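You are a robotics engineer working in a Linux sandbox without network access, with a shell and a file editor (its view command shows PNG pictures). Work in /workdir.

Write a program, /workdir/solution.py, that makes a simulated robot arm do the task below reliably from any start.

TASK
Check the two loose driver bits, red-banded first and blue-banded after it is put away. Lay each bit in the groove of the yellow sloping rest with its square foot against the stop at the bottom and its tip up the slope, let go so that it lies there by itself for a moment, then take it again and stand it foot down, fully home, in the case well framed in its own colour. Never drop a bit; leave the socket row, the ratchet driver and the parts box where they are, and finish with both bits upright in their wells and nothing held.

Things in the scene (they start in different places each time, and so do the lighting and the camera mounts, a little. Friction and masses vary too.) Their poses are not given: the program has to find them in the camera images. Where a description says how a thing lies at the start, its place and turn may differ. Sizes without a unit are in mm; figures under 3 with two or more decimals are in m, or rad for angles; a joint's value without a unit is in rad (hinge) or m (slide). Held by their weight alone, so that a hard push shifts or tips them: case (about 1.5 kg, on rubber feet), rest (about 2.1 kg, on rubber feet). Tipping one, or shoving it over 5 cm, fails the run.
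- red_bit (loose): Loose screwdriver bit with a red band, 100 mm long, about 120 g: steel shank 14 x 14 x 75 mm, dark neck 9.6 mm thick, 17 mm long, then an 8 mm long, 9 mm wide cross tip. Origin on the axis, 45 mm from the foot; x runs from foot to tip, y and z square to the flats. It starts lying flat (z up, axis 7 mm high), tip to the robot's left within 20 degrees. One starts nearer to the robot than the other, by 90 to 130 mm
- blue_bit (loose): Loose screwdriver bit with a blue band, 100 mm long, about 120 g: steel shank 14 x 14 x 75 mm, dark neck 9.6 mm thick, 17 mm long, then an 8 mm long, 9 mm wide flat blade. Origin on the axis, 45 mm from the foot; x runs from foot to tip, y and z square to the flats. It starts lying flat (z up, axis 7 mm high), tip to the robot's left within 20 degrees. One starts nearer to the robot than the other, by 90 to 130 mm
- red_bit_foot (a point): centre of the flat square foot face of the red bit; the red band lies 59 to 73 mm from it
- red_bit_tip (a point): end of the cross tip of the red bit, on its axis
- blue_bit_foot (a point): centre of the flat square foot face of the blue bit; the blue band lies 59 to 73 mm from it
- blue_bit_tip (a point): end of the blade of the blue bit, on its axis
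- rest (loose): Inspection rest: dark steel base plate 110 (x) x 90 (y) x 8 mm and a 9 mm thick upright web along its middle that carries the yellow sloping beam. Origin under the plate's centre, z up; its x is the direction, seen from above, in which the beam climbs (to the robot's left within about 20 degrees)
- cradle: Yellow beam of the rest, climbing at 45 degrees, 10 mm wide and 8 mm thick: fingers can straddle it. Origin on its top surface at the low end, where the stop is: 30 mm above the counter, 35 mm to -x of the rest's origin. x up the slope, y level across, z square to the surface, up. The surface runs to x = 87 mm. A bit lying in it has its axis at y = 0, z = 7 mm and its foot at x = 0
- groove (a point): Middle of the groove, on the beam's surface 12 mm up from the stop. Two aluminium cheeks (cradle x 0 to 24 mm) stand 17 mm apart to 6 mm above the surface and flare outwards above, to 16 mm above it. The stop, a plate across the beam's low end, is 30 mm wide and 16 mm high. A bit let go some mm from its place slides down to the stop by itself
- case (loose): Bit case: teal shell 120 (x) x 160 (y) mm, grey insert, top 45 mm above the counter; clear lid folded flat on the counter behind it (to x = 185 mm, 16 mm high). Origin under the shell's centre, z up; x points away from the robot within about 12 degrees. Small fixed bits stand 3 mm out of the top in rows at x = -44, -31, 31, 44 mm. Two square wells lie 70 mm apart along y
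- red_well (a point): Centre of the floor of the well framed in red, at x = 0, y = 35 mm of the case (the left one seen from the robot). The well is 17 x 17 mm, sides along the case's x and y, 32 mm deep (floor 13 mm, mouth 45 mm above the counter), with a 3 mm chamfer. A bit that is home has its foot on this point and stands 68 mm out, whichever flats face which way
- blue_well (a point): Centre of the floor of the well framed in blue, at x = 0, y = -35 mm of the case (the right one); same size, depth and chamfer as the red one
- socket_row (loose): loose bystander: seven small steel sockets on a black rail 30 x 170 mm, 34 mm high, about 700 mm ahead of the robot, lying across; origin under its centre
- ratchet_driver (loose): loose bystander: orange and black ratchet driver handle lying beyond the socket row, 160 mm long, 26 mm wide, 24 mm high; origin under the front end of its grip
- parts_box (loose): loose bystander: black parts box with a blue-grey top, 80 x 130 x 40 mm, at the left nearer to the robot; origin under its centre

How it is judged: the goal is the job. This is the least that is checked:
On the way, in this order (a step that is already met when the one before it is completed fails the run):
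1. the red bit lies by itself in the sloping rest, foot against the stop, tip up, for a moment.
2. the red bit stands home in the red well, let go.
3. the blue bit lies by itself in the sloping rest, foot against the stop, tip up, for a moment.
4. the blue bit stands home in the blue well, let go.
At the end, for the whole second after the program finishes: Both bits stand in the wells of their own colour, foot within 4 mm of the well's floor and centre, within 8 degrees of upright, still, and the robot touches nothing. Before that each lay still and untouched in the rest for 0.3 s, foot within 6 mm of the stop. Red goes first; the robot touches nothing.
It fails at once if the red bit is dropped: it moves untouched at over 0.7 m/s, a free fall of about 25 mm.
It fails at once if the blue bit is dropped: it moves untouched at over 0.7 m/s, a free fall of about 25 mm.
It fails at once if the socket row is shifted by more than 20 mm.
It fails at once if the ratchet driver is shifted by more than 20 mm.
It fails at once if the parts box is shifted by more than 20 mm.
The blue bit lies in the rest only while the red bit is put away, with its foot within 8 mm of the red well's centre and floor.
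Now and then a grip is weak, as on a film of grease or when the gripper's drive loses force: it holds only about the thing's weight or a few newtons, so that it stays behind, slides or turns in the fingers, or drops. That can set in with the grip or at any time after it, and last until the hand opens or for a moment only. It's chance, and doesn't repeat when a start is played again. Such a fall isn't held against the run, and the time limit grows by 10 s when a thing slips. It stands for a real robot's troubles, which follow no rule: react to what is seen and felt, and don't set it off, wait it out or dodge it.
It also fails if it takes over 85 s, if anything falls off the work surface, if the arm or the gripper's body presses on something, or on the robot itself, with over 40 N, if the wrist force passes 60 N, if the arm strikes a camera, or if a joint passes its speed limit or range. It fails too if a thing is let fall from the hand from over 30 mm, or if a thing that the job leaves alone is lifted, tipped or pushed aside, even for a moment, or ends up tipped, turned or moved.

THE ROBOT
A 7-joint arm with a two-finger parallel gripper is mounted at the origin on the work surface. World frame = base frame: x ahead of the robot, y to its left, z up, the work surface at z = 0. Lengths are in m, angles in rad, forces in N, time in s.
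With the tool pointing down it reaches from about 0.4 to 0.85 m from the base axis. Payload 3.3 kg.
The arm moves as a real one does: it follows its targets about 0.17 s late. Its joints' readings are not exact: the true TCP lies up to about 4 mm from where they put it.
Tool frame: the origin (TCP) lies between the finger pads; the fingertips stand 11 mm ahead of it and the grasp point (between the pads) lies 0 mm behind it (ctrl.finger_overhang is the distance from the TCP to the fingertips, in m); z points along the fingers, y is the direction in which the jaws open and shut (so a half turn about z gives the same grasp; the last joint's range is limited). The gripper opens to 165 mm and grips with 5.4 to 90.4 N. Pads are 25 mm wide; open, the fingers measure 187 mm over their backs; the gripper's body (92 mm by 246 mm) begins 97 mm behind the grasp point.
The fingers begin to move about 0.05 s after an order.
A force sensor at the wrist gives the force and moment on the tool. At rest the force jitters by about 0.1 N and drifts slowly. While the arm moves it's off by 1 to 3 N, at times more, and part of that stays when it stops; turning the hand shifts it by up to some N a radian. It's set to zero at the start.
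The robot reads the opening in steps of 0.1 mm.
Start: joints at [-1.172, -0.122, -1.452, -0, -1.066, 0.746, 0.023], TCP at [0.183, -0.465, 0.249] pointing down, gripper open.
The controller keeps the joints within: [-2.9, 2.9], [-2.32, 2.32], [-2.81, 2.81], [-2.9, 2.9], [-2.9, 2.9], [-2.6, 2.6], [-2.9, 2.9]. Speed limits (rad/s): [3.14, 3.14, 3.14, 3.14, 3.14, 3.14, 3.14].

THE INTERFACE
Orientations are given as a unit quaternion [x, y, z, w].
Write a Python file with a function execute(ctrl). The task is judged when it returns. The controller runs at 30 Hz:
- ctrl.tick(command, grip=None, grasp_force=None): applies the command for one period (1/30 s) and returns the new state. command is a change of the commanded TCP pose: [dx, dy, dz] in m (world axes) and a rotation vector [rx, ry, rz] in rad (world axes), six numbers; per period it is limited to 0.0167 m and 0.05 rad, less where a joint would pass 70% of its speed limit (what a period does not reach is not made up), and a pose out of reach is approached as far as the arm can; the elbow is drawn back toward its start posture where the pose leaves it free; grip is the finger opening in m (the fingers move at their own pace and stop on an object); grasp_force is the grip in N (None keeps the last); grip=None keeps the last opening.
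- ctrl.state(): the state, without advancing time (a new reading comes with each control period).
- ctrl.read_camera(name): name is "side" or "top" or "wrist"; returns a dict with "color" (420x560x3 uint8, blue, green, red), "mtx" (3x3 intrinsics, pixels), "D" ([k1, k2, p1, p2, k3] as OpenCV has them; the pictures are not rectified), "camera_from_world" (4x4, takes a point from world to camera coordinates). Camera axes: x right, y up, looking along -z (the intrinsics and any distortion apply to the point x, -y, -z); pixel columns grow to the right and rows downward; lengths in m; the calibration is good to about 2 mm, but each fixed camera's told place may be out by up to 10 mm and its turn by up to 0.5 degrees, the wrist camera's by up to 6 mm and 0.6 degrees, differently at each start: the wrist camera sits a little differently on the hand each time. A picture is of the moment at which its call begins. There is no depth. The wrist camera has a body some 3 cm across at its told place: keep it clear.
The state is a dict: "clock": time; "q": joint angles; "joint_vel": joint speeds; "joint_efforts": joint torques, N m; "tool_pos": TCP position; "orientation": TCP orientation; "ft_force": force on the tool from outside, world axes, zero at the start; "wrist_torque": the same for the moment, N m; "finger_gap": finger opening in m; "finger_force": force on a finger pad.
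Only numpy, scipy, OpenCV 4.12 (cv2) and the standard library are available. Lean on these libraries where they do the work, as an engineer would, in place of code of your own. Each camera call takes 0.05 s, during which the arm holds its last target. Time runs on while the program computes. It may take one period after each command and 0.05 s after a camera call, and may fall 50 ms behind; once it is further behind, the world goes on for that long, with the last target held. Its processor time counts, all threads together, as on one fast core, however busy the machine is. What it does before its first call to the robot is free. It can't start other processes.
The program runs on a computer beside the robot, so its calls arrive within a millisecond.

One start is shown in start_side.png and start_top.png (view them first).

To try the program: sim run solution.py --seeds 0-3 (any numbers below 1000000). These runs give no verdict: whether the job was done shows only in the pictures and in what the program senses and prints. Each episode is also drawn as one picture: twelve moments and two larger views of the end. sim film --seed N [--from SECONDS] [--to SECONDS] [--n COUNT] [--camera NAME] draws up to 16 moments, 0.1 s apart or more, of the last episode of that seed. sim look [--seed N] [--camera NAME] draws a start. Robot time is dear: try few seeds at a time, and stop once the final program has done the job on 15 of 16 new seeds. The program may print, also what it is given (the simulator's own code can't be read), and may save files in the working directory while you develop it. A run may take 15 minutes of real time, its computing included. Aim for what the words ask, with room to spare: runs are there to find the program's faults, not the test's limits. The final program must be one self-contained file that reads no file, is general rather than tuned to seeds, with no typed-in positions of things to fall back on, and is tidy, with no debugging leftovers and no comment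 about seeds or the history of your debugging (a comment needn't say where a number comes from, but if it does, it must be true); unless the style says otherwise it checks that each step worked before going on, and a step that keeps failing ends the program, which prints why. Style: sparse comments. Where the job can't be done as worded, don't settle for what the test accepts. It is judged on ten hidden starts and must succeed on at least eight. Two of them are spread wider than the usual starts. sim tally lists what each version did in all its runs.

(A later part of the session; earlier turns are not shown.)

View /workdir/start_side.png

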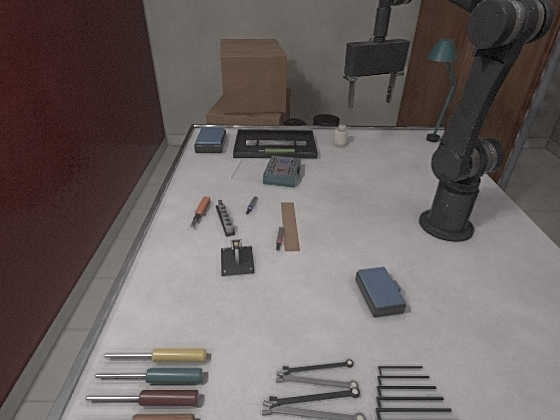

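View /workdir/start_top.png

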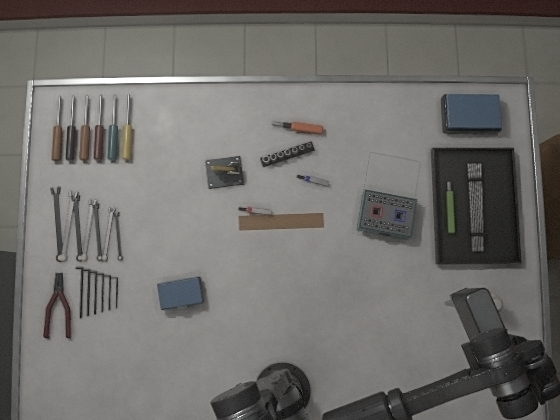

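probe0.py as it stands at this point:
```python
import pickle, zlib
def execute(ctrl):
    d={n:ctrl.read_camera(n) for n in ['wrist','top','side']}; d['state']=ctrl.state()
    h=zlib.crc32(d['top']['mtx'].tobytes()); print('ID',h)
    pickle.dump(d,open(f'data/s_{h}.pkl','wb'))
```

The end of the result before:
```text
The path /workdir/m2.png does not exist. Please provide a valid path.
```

```bash
cd /workdir; sed -i "s/d\['top'\]\['mtx'\]/d['top']['color']/" probe0.py
sim run probe0.py --seeds 0-23 > o.txt; grep ID o.txt | awk '{print "mv data/s_"$2".pkl data/start"NR-1".pkl"}' | sh; python3 -c "
import cv2,numpy as np,pickle
from scipy.spatial.transform import Rotation as Ro
np.set_printoptions(precision=2,suppress=True,linewidth=200)
D=[pickle.load(open(f'data/start{i}.pkl','rb')) for i in range(24)]
for d in D:
    s=d['state'];T=np.eye(4);T[:3,:3]=Ro.from_quat(s['orientation']).as_matrix();T[:3,3]=s['tool_pos']
    X=np.linalg.inv(T)@np.linalg.inv(d['wrist']['camera_from_world'])
    print(X[:3,3]*1e3,Ro.from_matrix(X[:3,:3]).as_euler('xyz',degrees=True),d['wrist']['mtx'][[0,0,1],[0,2,2]],d['wrist']['D'][0].round(3),s['tool_pos']*1e3)
I=[d['wrist']['color'] for d in D]
cv2.imwrite('m.png',np.vstack([np.hstack(I[i:i+3]) for i in (0,3,6,9)]))
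I=[cv2.resize(d['top']['color'][90:330,130:460],None,fx=1.4,fy=1.4) for d in D]
cv2.imwrite('m2.png',np.vstack([np.hstack(I[i:i+4]) for i in range(0,24,4)]))"
```

View /workdir/m.png

View /workdir/m2.png

```text
[ -71.33  -20.71 -198.05] [167.3    0.07 -89.92] [415.46 278.64 203.25] -0.086 [ 182.91 -463.82  246.93]
[ -71.33  -20.7  -198.04] [167.3    0.07 -89.92] [415.46 278.64 203.25] -0.086 [ 182.91 -463.82  246.93]
[ -71.32  -20.71 -198.04] [167.3    0.07 -89.92] [415.46 278.64 203.25] -0.086 [ 182.91 -463.83  246.94]
[ -71.32  -20.71 -198.05] [167.3    0.07 -89.92] [415.46 278.64 203.25] -0.086 [ 182.91 -463.83  246.92]
[ -71.33  -20.71 -198.04] [167.3    0.07 -89.92] [415.46 278.64 203.25] -0.086 [ 182.91 -463.82  246.93]
[ -71.32  -20.71 -198.05] [167.3    0.07 -89.92] [415.46 278.64 203.25] -0.086 [ 182.91 -463.83  246.93]
[ -71.32  -20.71 -198.04] [167.3    0.07 -89.92] [415.46 278.64 203.25] -0.086 [ 182.91 -463.83  246.93]
[ -71.33  -20.7  -198.05] [167.3    0.07 -89.92] [415.46 278.64 203.25] -0.086 [ 182.9  -463.82  246.93]
[ -71.32  -20.71 -198.05] [167.3    0.07 -89.92] [415.46 278.64 203.25] -0.086 [ 182.91 -463.83  246.93]
[ -71.33  -20.7  -198.06] [167.3    0.07 -89.92] [415.46 278.64 203.25] -0.086 [ 182.91 -463.82  246.92]
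[ -71.33  -20.7  -198.05] [167.3    0.07 -89.92] [415.46 278.64 203.25] -0.086 [ 182.91 -463.82  246.93]
[ -71.33  -20.7  -198.05] [167.3    0.07 -89.92] [415.46 278.64 203.25] -0.086 [ 182.9  -463.82  246.93]
[ -71.32  -20.71 -198.05] [167.3    0.07 -89.92] [415.46 278.64 203.25] -0.086 [ 182.91 -463.83  246.93]
[ -71.33  -20.7  -198.05] [167.3    0.07 -89.92] [415.46 278.64 203.25] -0.086 [ 182.9  -463.82  246.93]
[ -71.33  -20.71 -198.05] [167.3    0.07 -89.92] [415.46 278.64 203.25] -0.086 [ 182.91 -463.82  246.93]
[ -71.33  -20.71 -198.05] [167.3    0.07 -89.92] [415.46 278.64 203.25] -0.086 [ 182.91 -463.82  246.93]
[ -71.33  -20.7  -198.05] [167.3    0.07 -89.92] [415.46 278.64 203.25] -0.086 [ 182.91 -463.82  246.93]
[ -71.32  -20.7  -198.05] [167.3    0.07 -89.92] [415.46 278.64 203.25] -0.086 [ 182.91 -463.82  246.93]
[ -71.32  -20.71 -198.05] [167.3    0.07 -89.92] [415.46 278.64 203.25] -0.086 [ 182.91 -463.83  246.93]
[ -71.32  -20.71 -198.05] [167.3    0.07 -89.92] [415.46 278.64 203.25] -0.086 [ 182.91 -463.82  246.93]
[ -71.33  -20.71 -198.05] [167.3    0.07 -89.92] [415.46 278.64 203.25] -0.086 [ 182.91 -463.82  246.92]
[ -71.33  -20.7  -198.05] [167.3    0.07 -89.92] [415.46 278.64 203.25] -0.086 [ 182.9  -463.82  246.93]
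[ -71.33  -20.71 -198.05] [167.3    0.07 -89.92] [415.46 278.64 203.25] -0.086 [ 182.91 -463.82  246.93]
[ -71.33  -20.7  -198.05] [167.3    0.07 -89.92] [415.46 278.64 203.25] -0.086 [ 182.91 -463.82  246.93]
```

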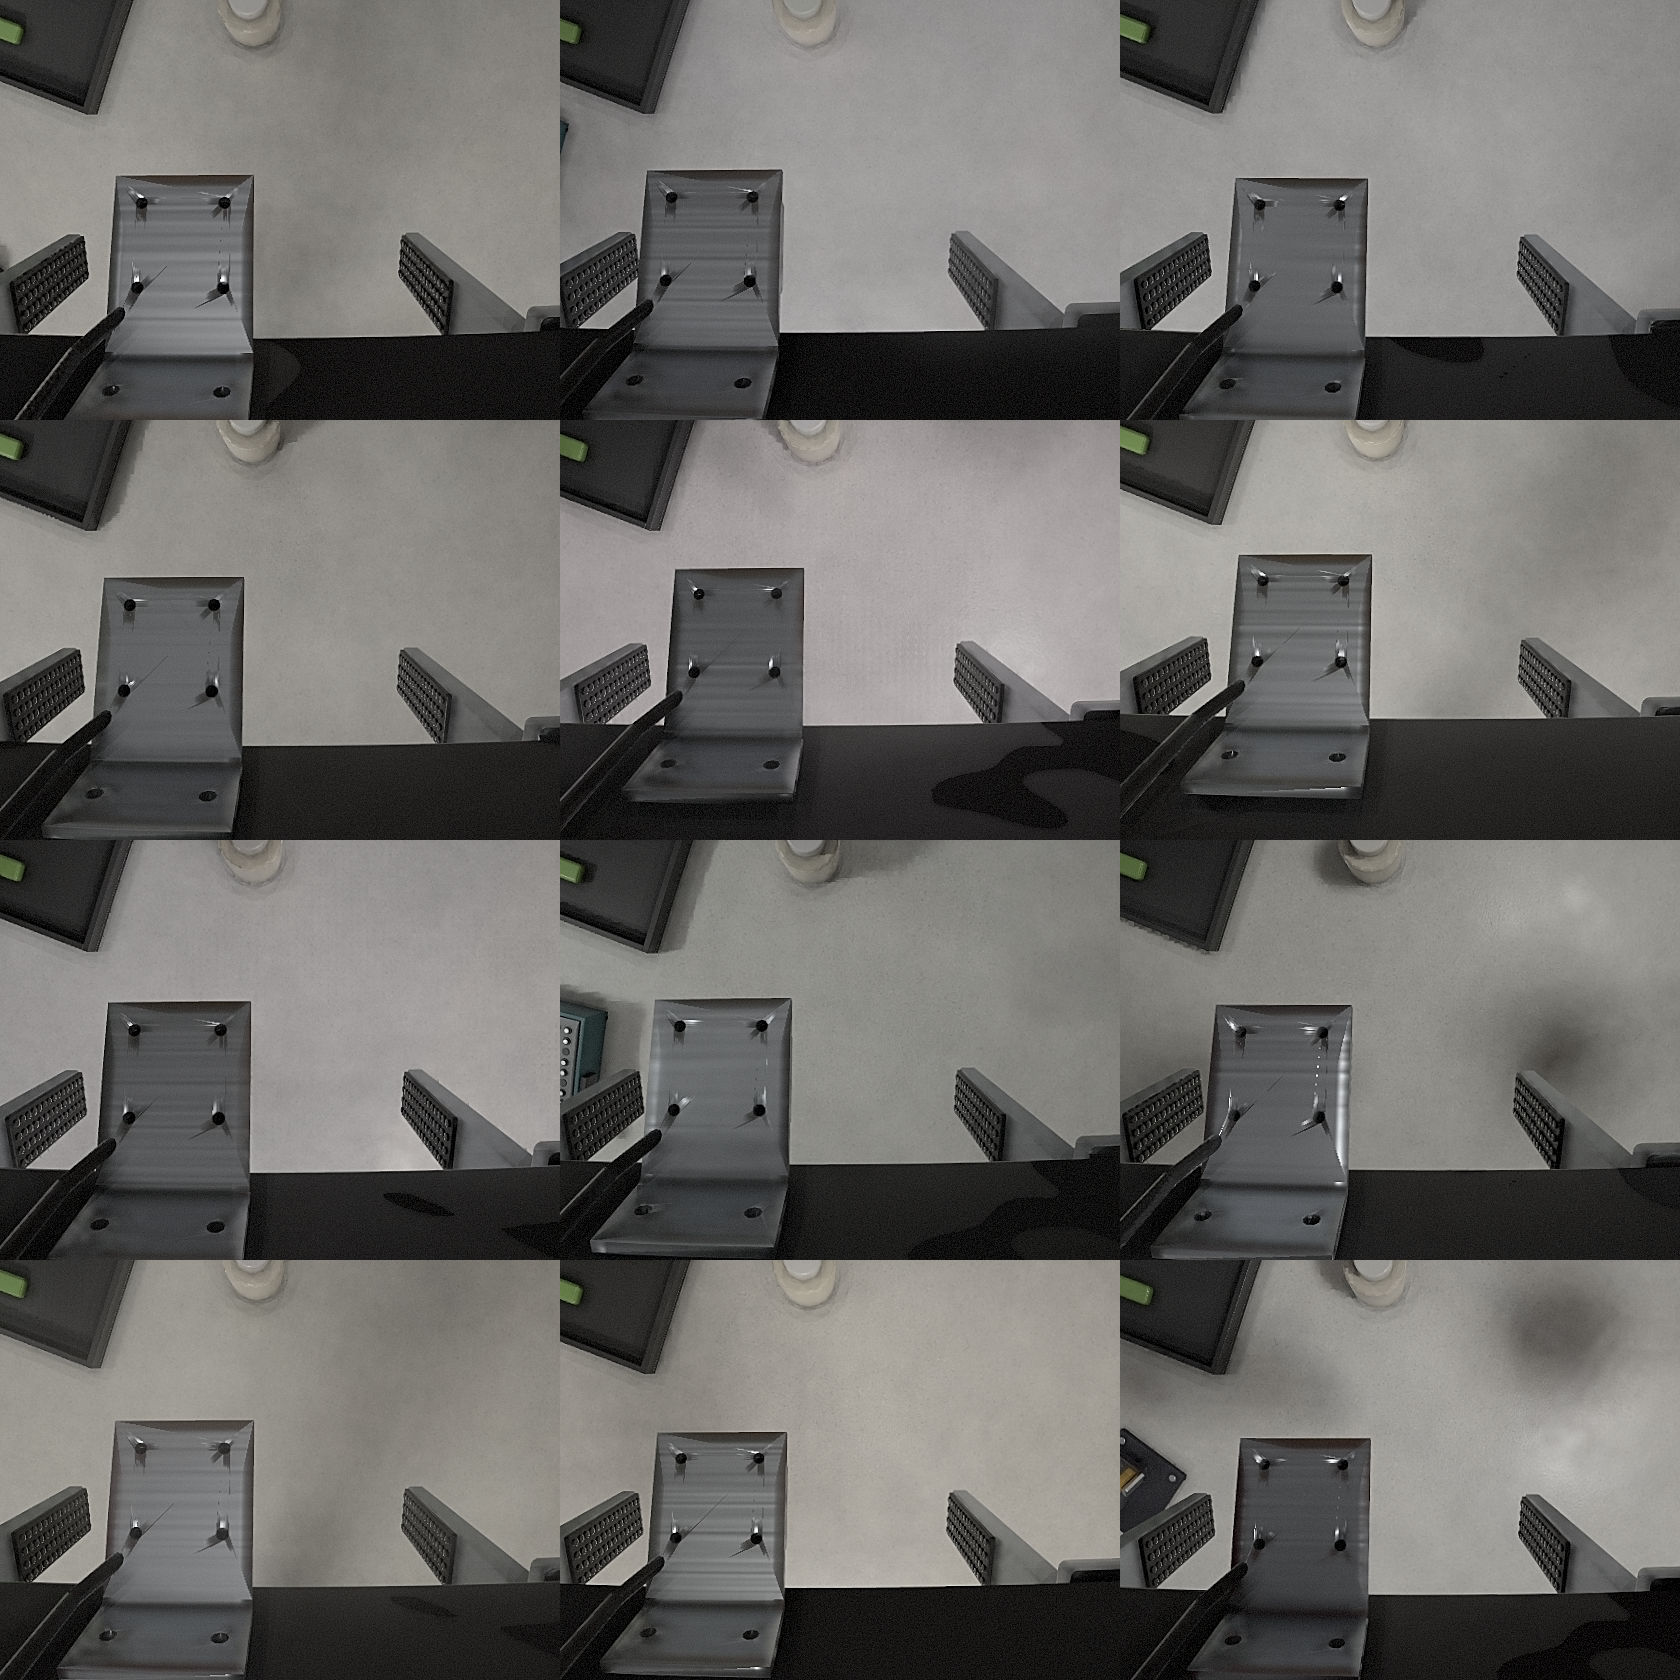

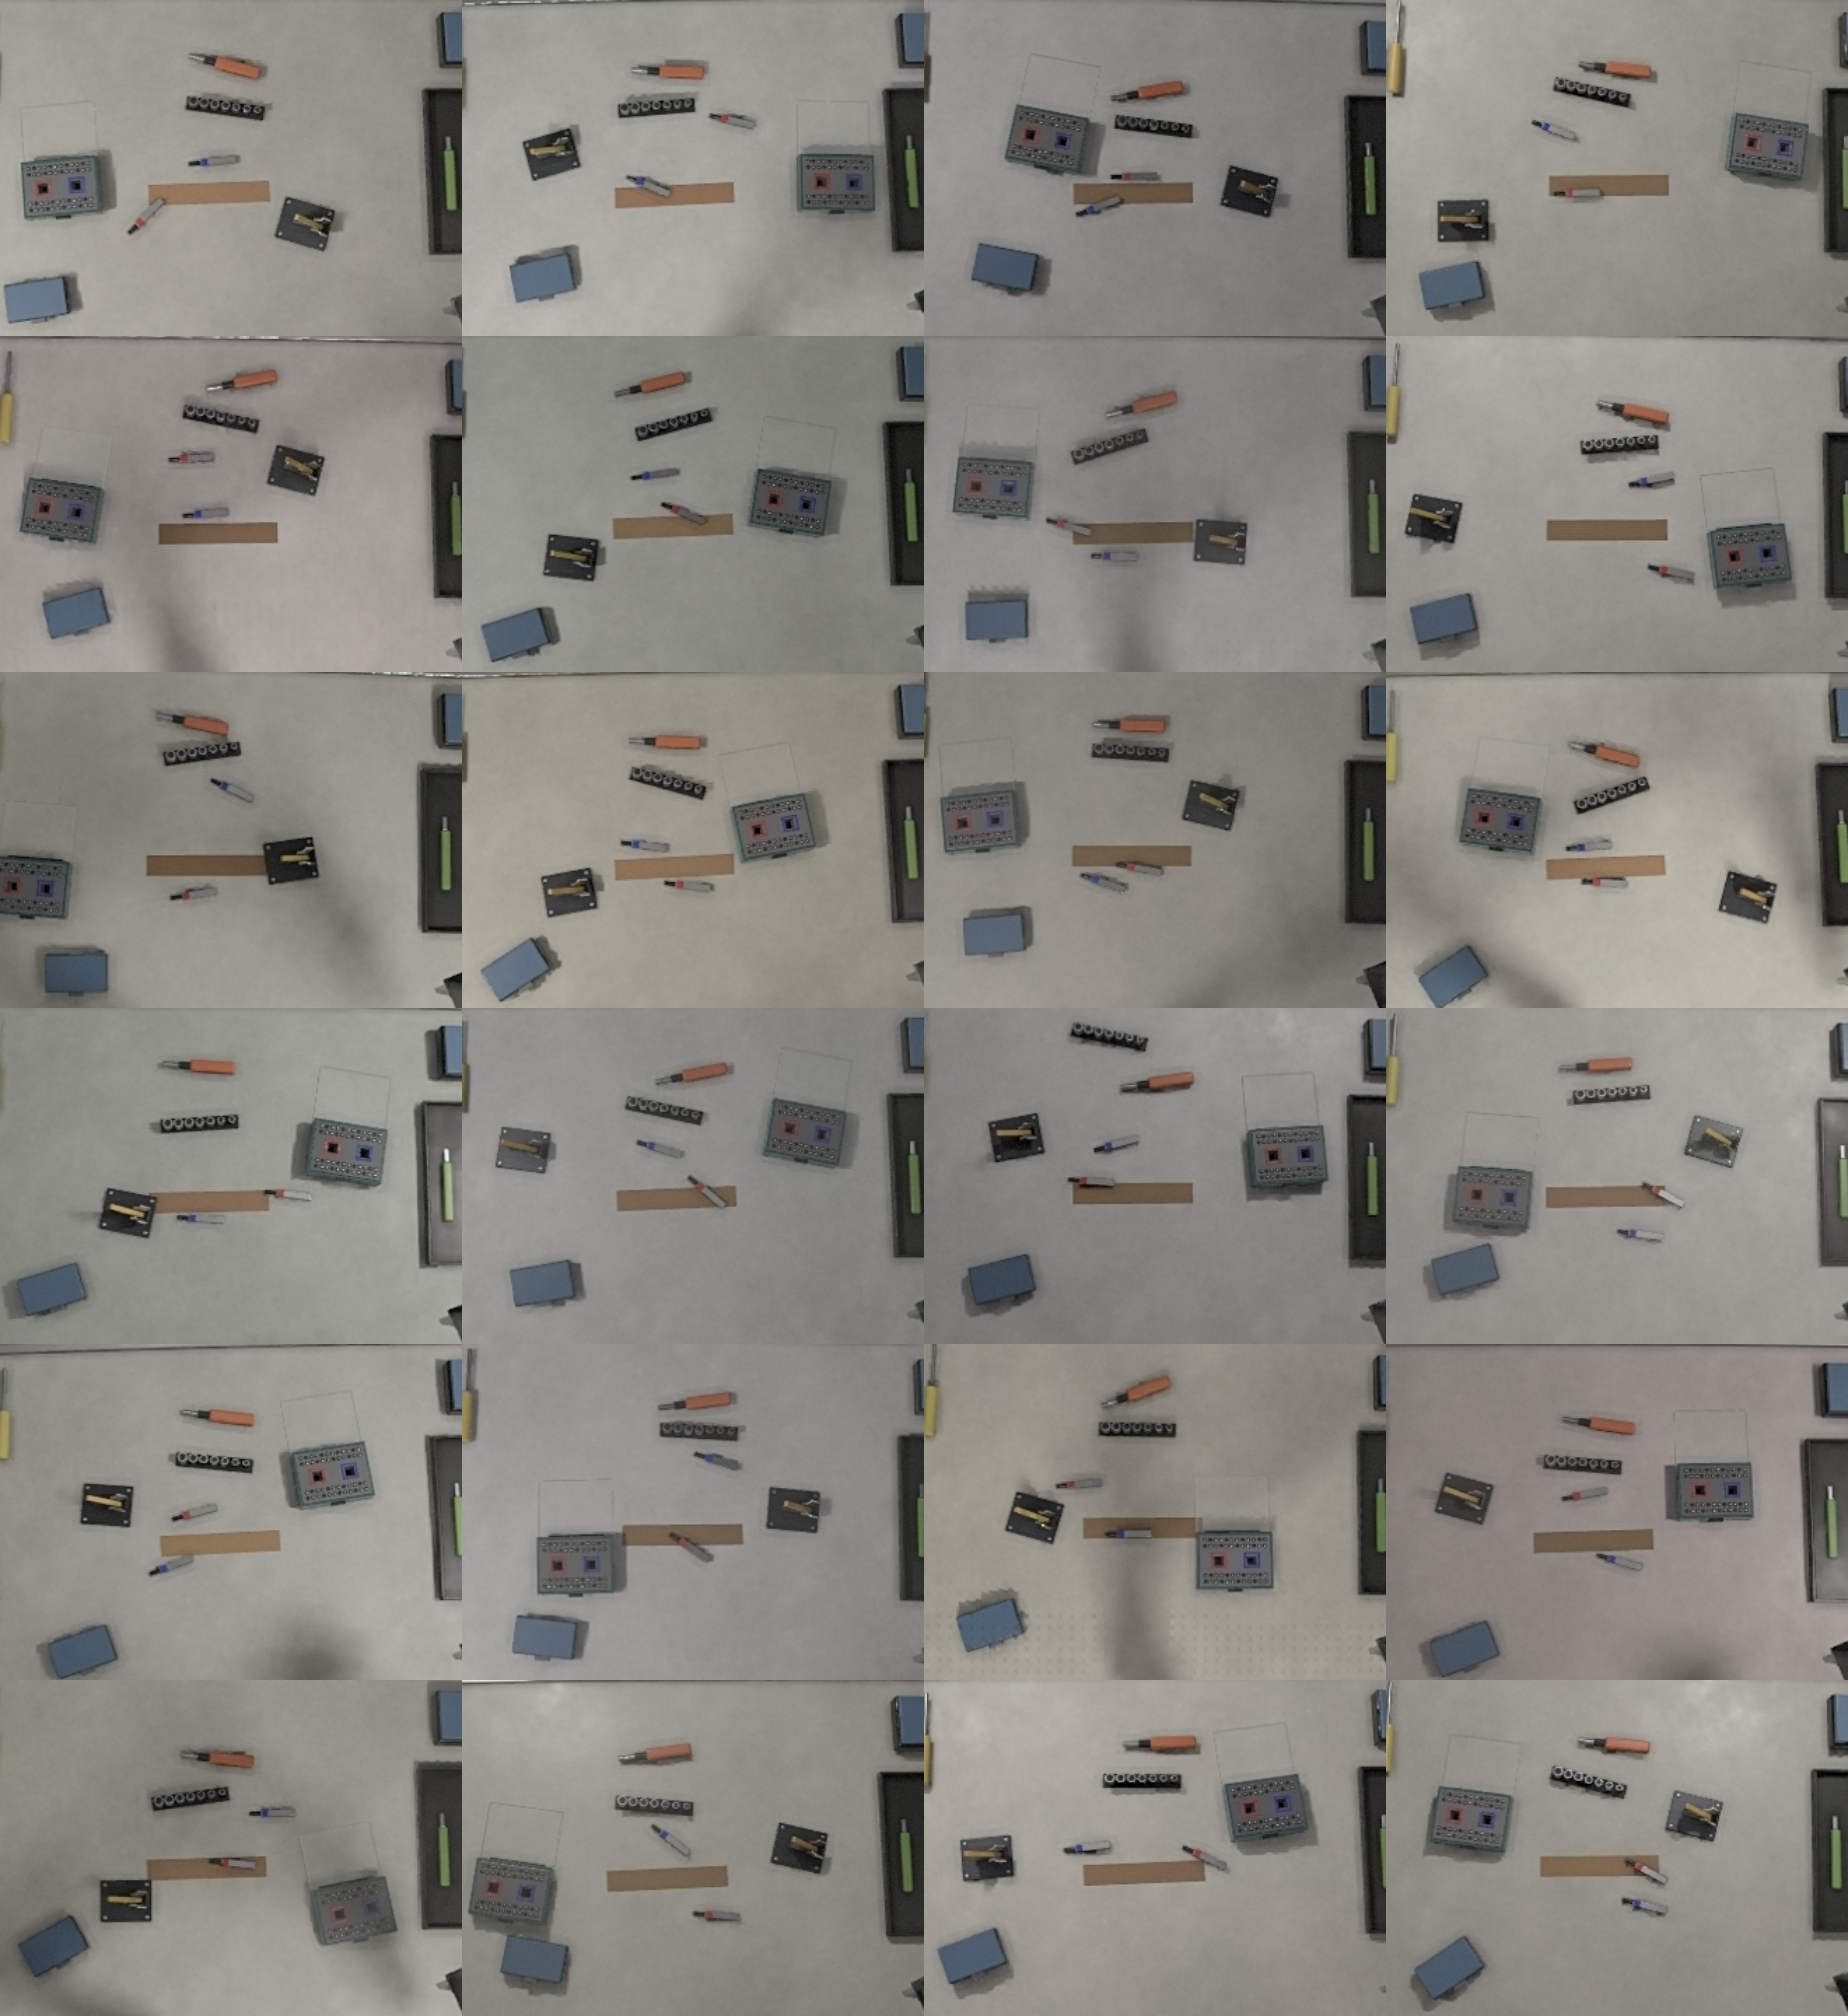

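```bash
cd /workdir; cat > util.py <<'E'
import cv2,numpy as np,pickle
from scipy.spatial.transform import Rotation as Ro
np.set_printoptions(precision=2,suppress=True,linewidth=200)
D=[pickle.load(open(f'data/start{i}.pkl','rb')) for i in range(24)]
def zoom(im,x0,y0,w,h,k,g=1.0):
    return np.clip(cv2.resize(im[y0:y0+h,x0:x0+w],None,fx=k,fy=k,interpolation=cv2.INTER_CUBIC)*g,0,255).astype(np.uint8)
def grid(I,n,f='m.png'):
    I=list(I)
    while len(I)%n: I.append(I[0]*0)
    cv2.imwrite(f,np.vstack([np.hstack(I[i:i+n]) for i in range(0,len(I),n)]))
E
python3 -c "
from util import *
grid([zoom(D[i]['wrist']['color'],x,210,110,130,7,1.6) for i in (0,4) for x in (0,380)],2)
o,l=pickle.load(open('data/p1.pkl','rb'))
grid([zoom(o[3]['color'],170,70,190,220,4),zoom(o[6]['color'],200,150,190,220,4),zoom(o[8]['color'],160,100,190,220,4),zoom(o[9]['color'],145,0,190,220,4)],2,'m2.png')
"
```

View /workdir/m.png

View /workdir/m2.png

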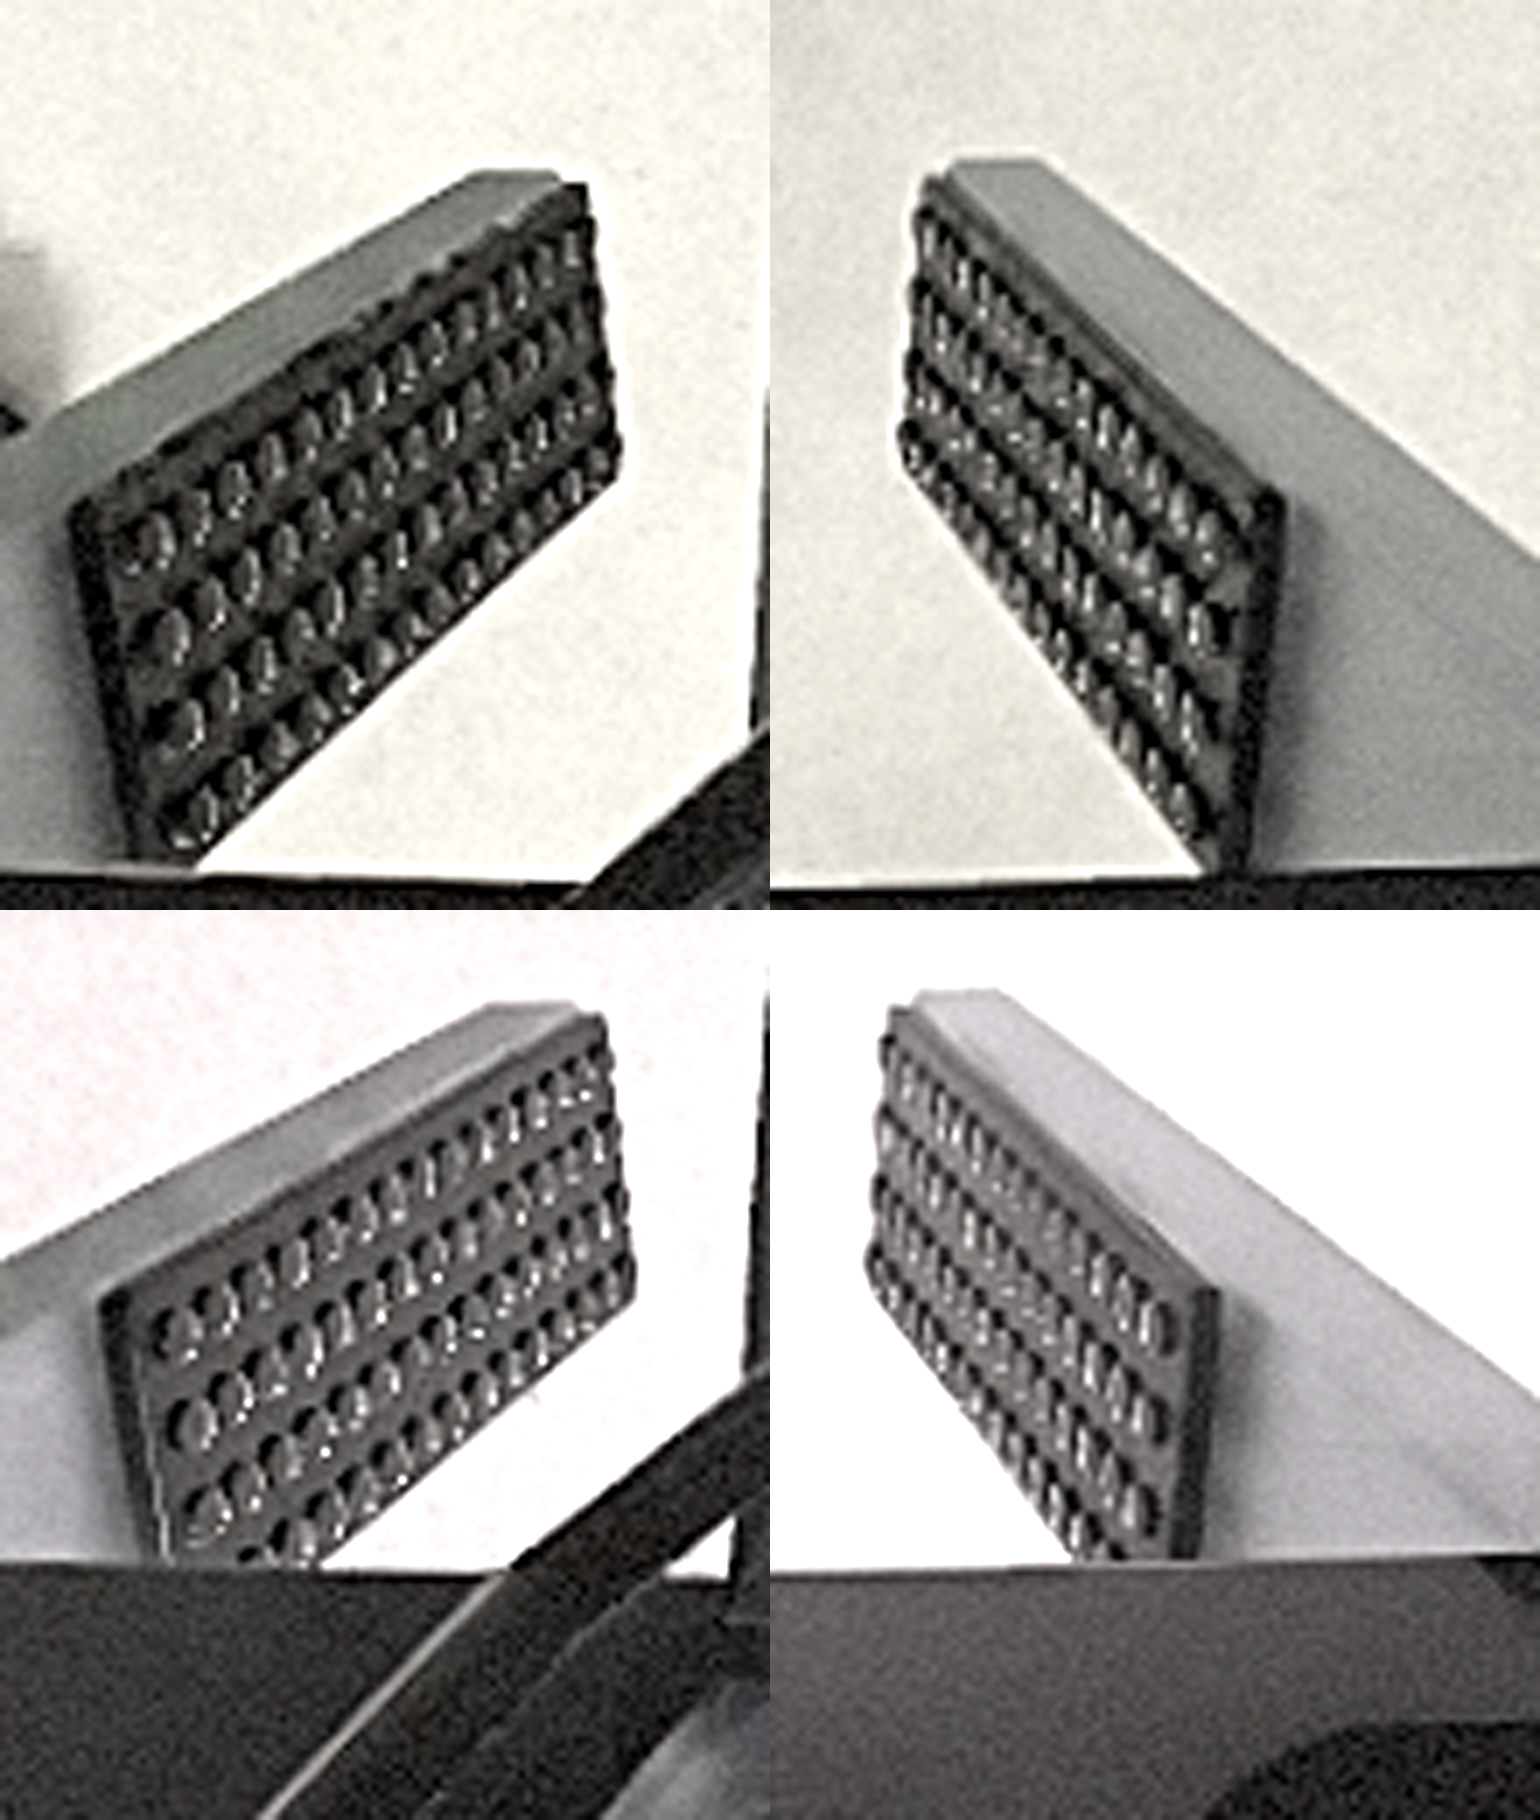

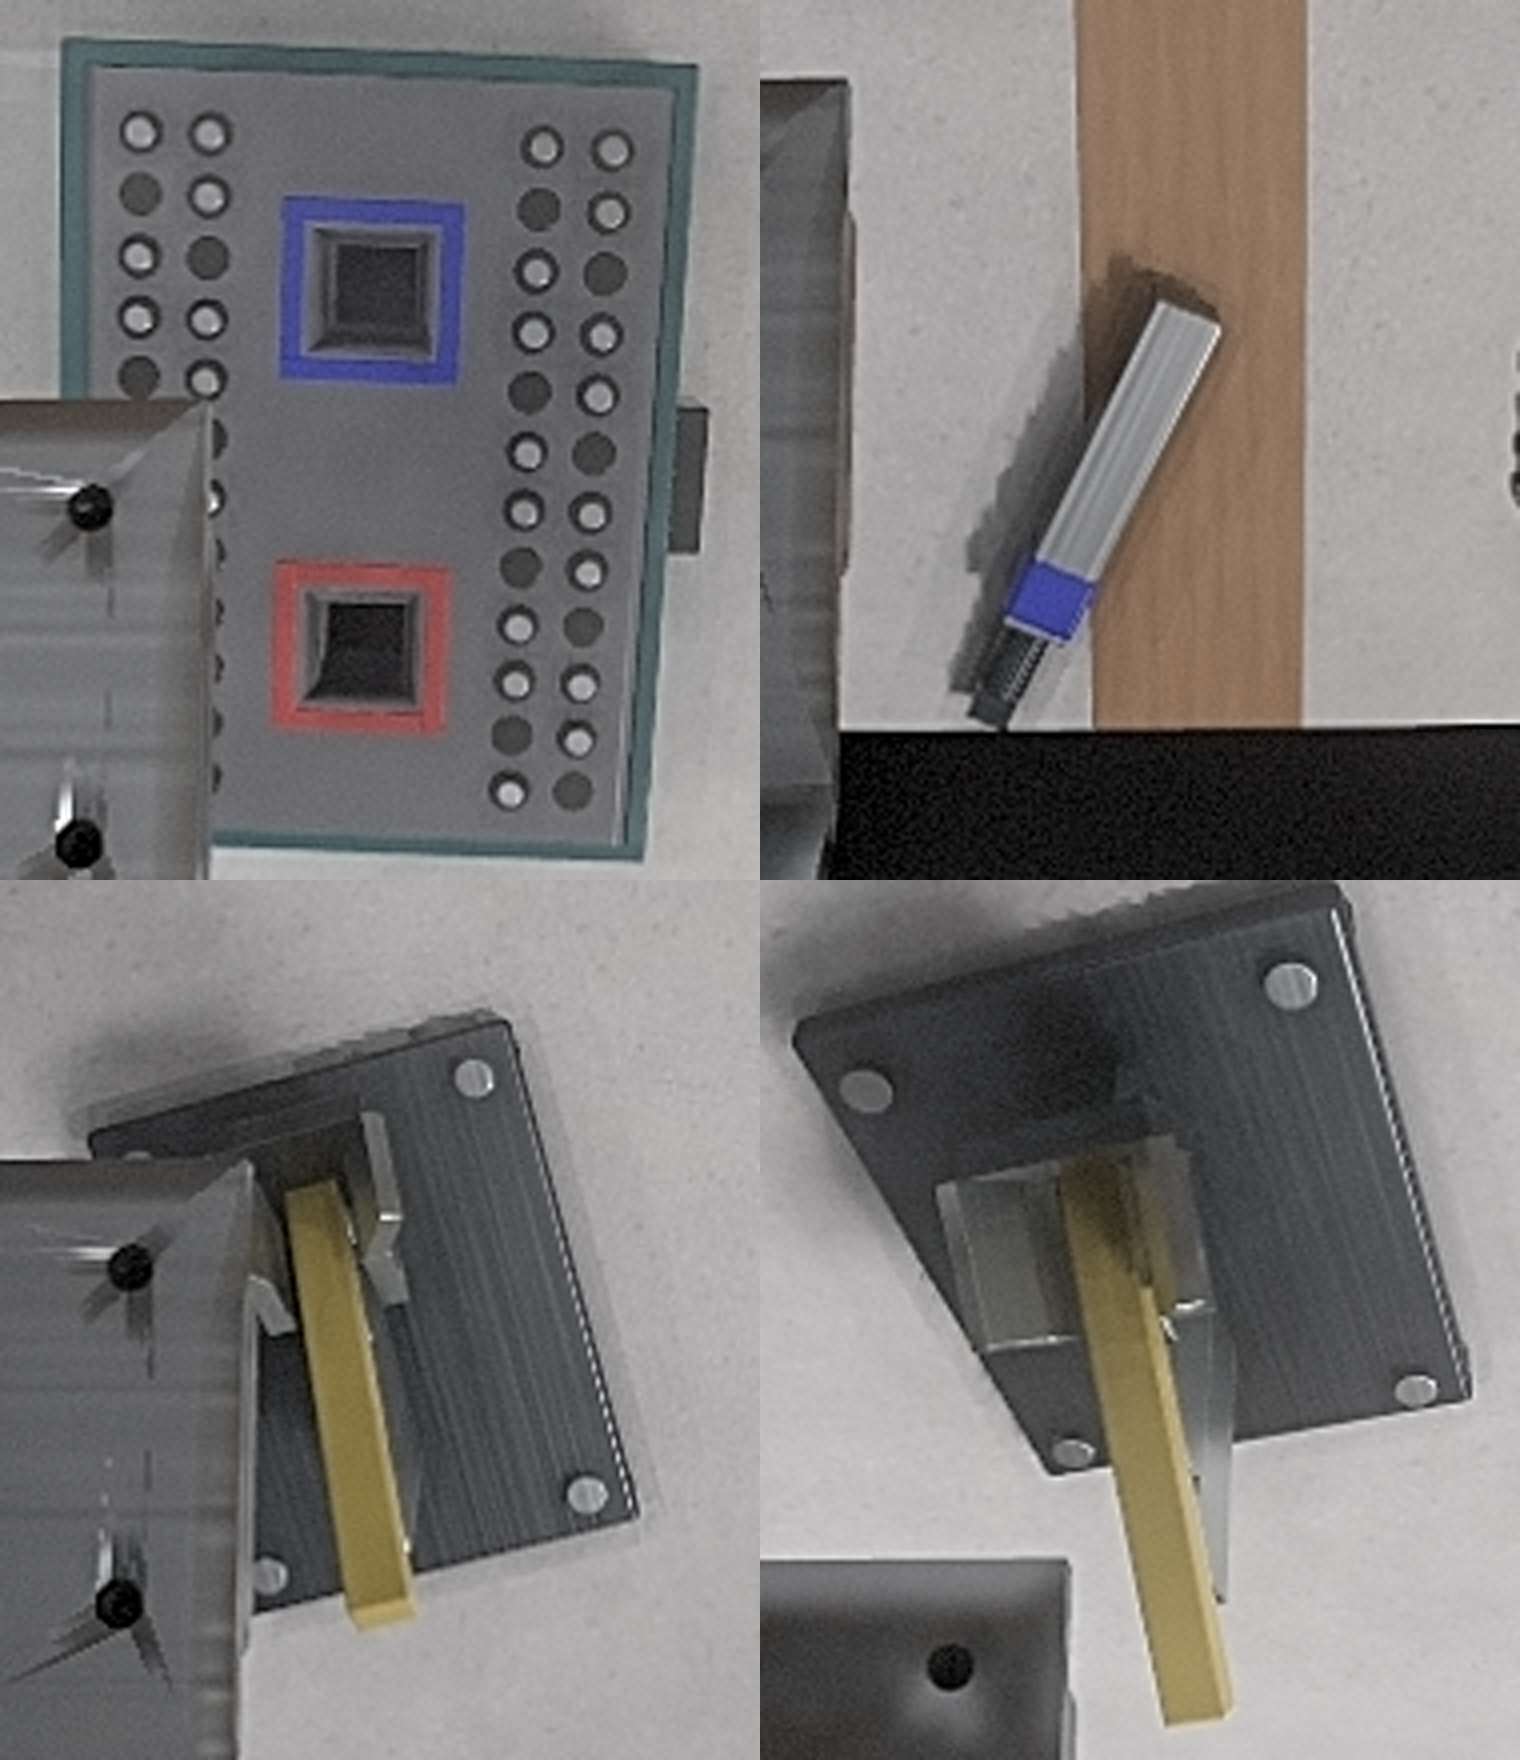

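```bash
cd /workdir; cat > kin.py <<'E'
from util import *
from scipy.optimize import least_squares
o,l=pickle.load(open('data/p1.pkl','rb'))
Q=np.array([s['q'] for s in l[::4]]);P=np.array([s['tool_pos'] for s in l[::4]]);R=Ro.from_quat([s['orientation'] for s in l[::4]])
import itertools
def fk(ax,L,q):
    r=Ro.identity(len(q));p=np.zeros((len(q),3))
    for i in range(7):
        p=p+r.apply(L[i]); r=r*Ro.from_rotvec(q[:,i,None]*ax[i])
    return p+r.apply(L[7]),r
E=np.eye(3);best=[]
for c in itertools.product([E[1],-E[1]],[E[1],-E[1]],[E[2],-E[2],E[0],-E[0]],[E[1],-E[1]],[E[1],-E[1],E[0],-E[0]],[E[2],-E[2]]):
    ax=[E[2],*c];_,r=fk(ax,np.zeros((8,3)),Q);d=r.inv()*R
    best.append(((d*d.mean().inv()).magnitude().mean(),ax,d.mean()))
best.sort(key=lambda b:b[0]);print(best[0],best[1][0]);ax=best[0][1]
s=least_squares(lambda x:np.r_[(fk(ax,x.reshape(8,3),Q)[0]-P).ravel(),1e-3*x*np.tile([3,3,1],8)],np.zeros(24));print(s.x.reshape(8,3)*1e3,abs(s.fun[:-24]).max())
pickle.dump((ax,s.x.reshape(8,3),best[0][2]),open('data/kin.pkl','wb'))
for s in l[30:66:2]: print(round(s['clock'],2),s['tool_pos']*1e3,s['ft_force'],s['wrist_torque']*100)
print([round(s['finger_gap']*1e3) for s in l[64:100]])
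E
python3 kin.py
```

```text
(np.float64(2.663181064860867e-16), [array([0., 0., 1.]), array([0., 1., 0.]), array([-0., -1., -0.]), array([0., 0., 1.]), array([-0., -1., -0.]), array([0., 1., 0.]), array([0., 0., 1.])], Rotation.from_matrix(array([[ 1., -0., -0.],
                            [ 0.,  1.,  0.],
                            [-0., -0.,  1.]]))) 0.17249816425480072
[[ -0.     0.   118.62]
 [ -0.     3.15 118.62]
 [  0.     3.15 367.99]
 [ -0.     3.15 232.95]
 [ -0.    -7.02 232.95]
 [  0.    -7.02 136.03]
 [  0.    -7.02 182.18]
 [ -0.     0.   182.18]] 2.4976307336221915e-07
1.18 [ 390.68 -383.28  195.6 ] [-1.63 -0.45 -0.66] [ 0.13 -2.41 -0.61]
1.25 [ 412.54 -374.67  190.18] [-0.39 -0.22  0.1 ] [ 0.92 -0.64  2.47]
1.32 [ 434.23 -366.09  184.97] [-0.44 -0.47  1.03] [ 1.11 -1.08  1.05]
1.38 [ 454.74 -358.9   180.06] [0.52 0.32 0.42] [ 1.54 -2.56  1.14]
1.45 [ 473.14 -352.11  175.57] [ 1.45  0.82 -0.63] [ 3.59 -7.18  1.27]
1.52 [ 488.9  -345.57  171.46] [ 0.13 -0.44  0.09] [ 4.8  -4.83  2.03]
1.58 [ 502.54 -340.    167.9 ] [-0.13  0.92 -1.04] [ 6.68 -9.43  0.93]
1.65 [ 513.61 -335.47  165.02] [-0.19  1.27 -0.5 ] [  6.3  -10.72   0.8 ]
1.72 [ 521.71 -332.07  162.87] [ 0.19  0.11 -0.59] [  7.37 -11.92   1.64]
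1.78 [ 526.44 -330.27  161.83] [-0.19  0.48 -0.27] [ 8.18 -7.96 -0.34]
1.85 [ 528.68 -329.98  161.74] [-0.26  0.15  0.51] [ 2.94 -6.6   2.17]
1.92 [ 529.66 -330.3   162.01] [-0.73 -0.23  0.03] [ 2.95 -1.82  1.59]
1.98 [ 530.09 -330.73  162.33] [-0.82 -0.32  0.16] [ 2.75 -0.28  1.87]
2.05 [ 530.28 -330.89  162.53] [-0.67 -0.09  0.26] [1.09 0.27 1.33]
2.12 [ 530.17 -330.83  162.63] [-0.79 -0.27 -0.06] [2.12 1.19 2.06]
2.23 [ 529.35 -330.33  162.65] [-1.24  0.24 -0.3 ] [7.42 8.53 0.91]
2.3 [ 529.6  -330.48  162.63] [-0.29 -0.19 -0.12] [1.51 0.75 1.16]
2.37 [ 529.63 -330.5   162.61] [-0.75 -0.18 -0.19] [4.08 4.08 0.43]
[145, 136, 128, 119, 110, 102, 93, 84, 75, 66, 57, 49, 45, 42, 41, 41, 40, 40, 40, 40, 40, 40, 40, 40, 40, 40, 40, 40, 39, 34, 27, 21, 17, 16, 15, 14]
```

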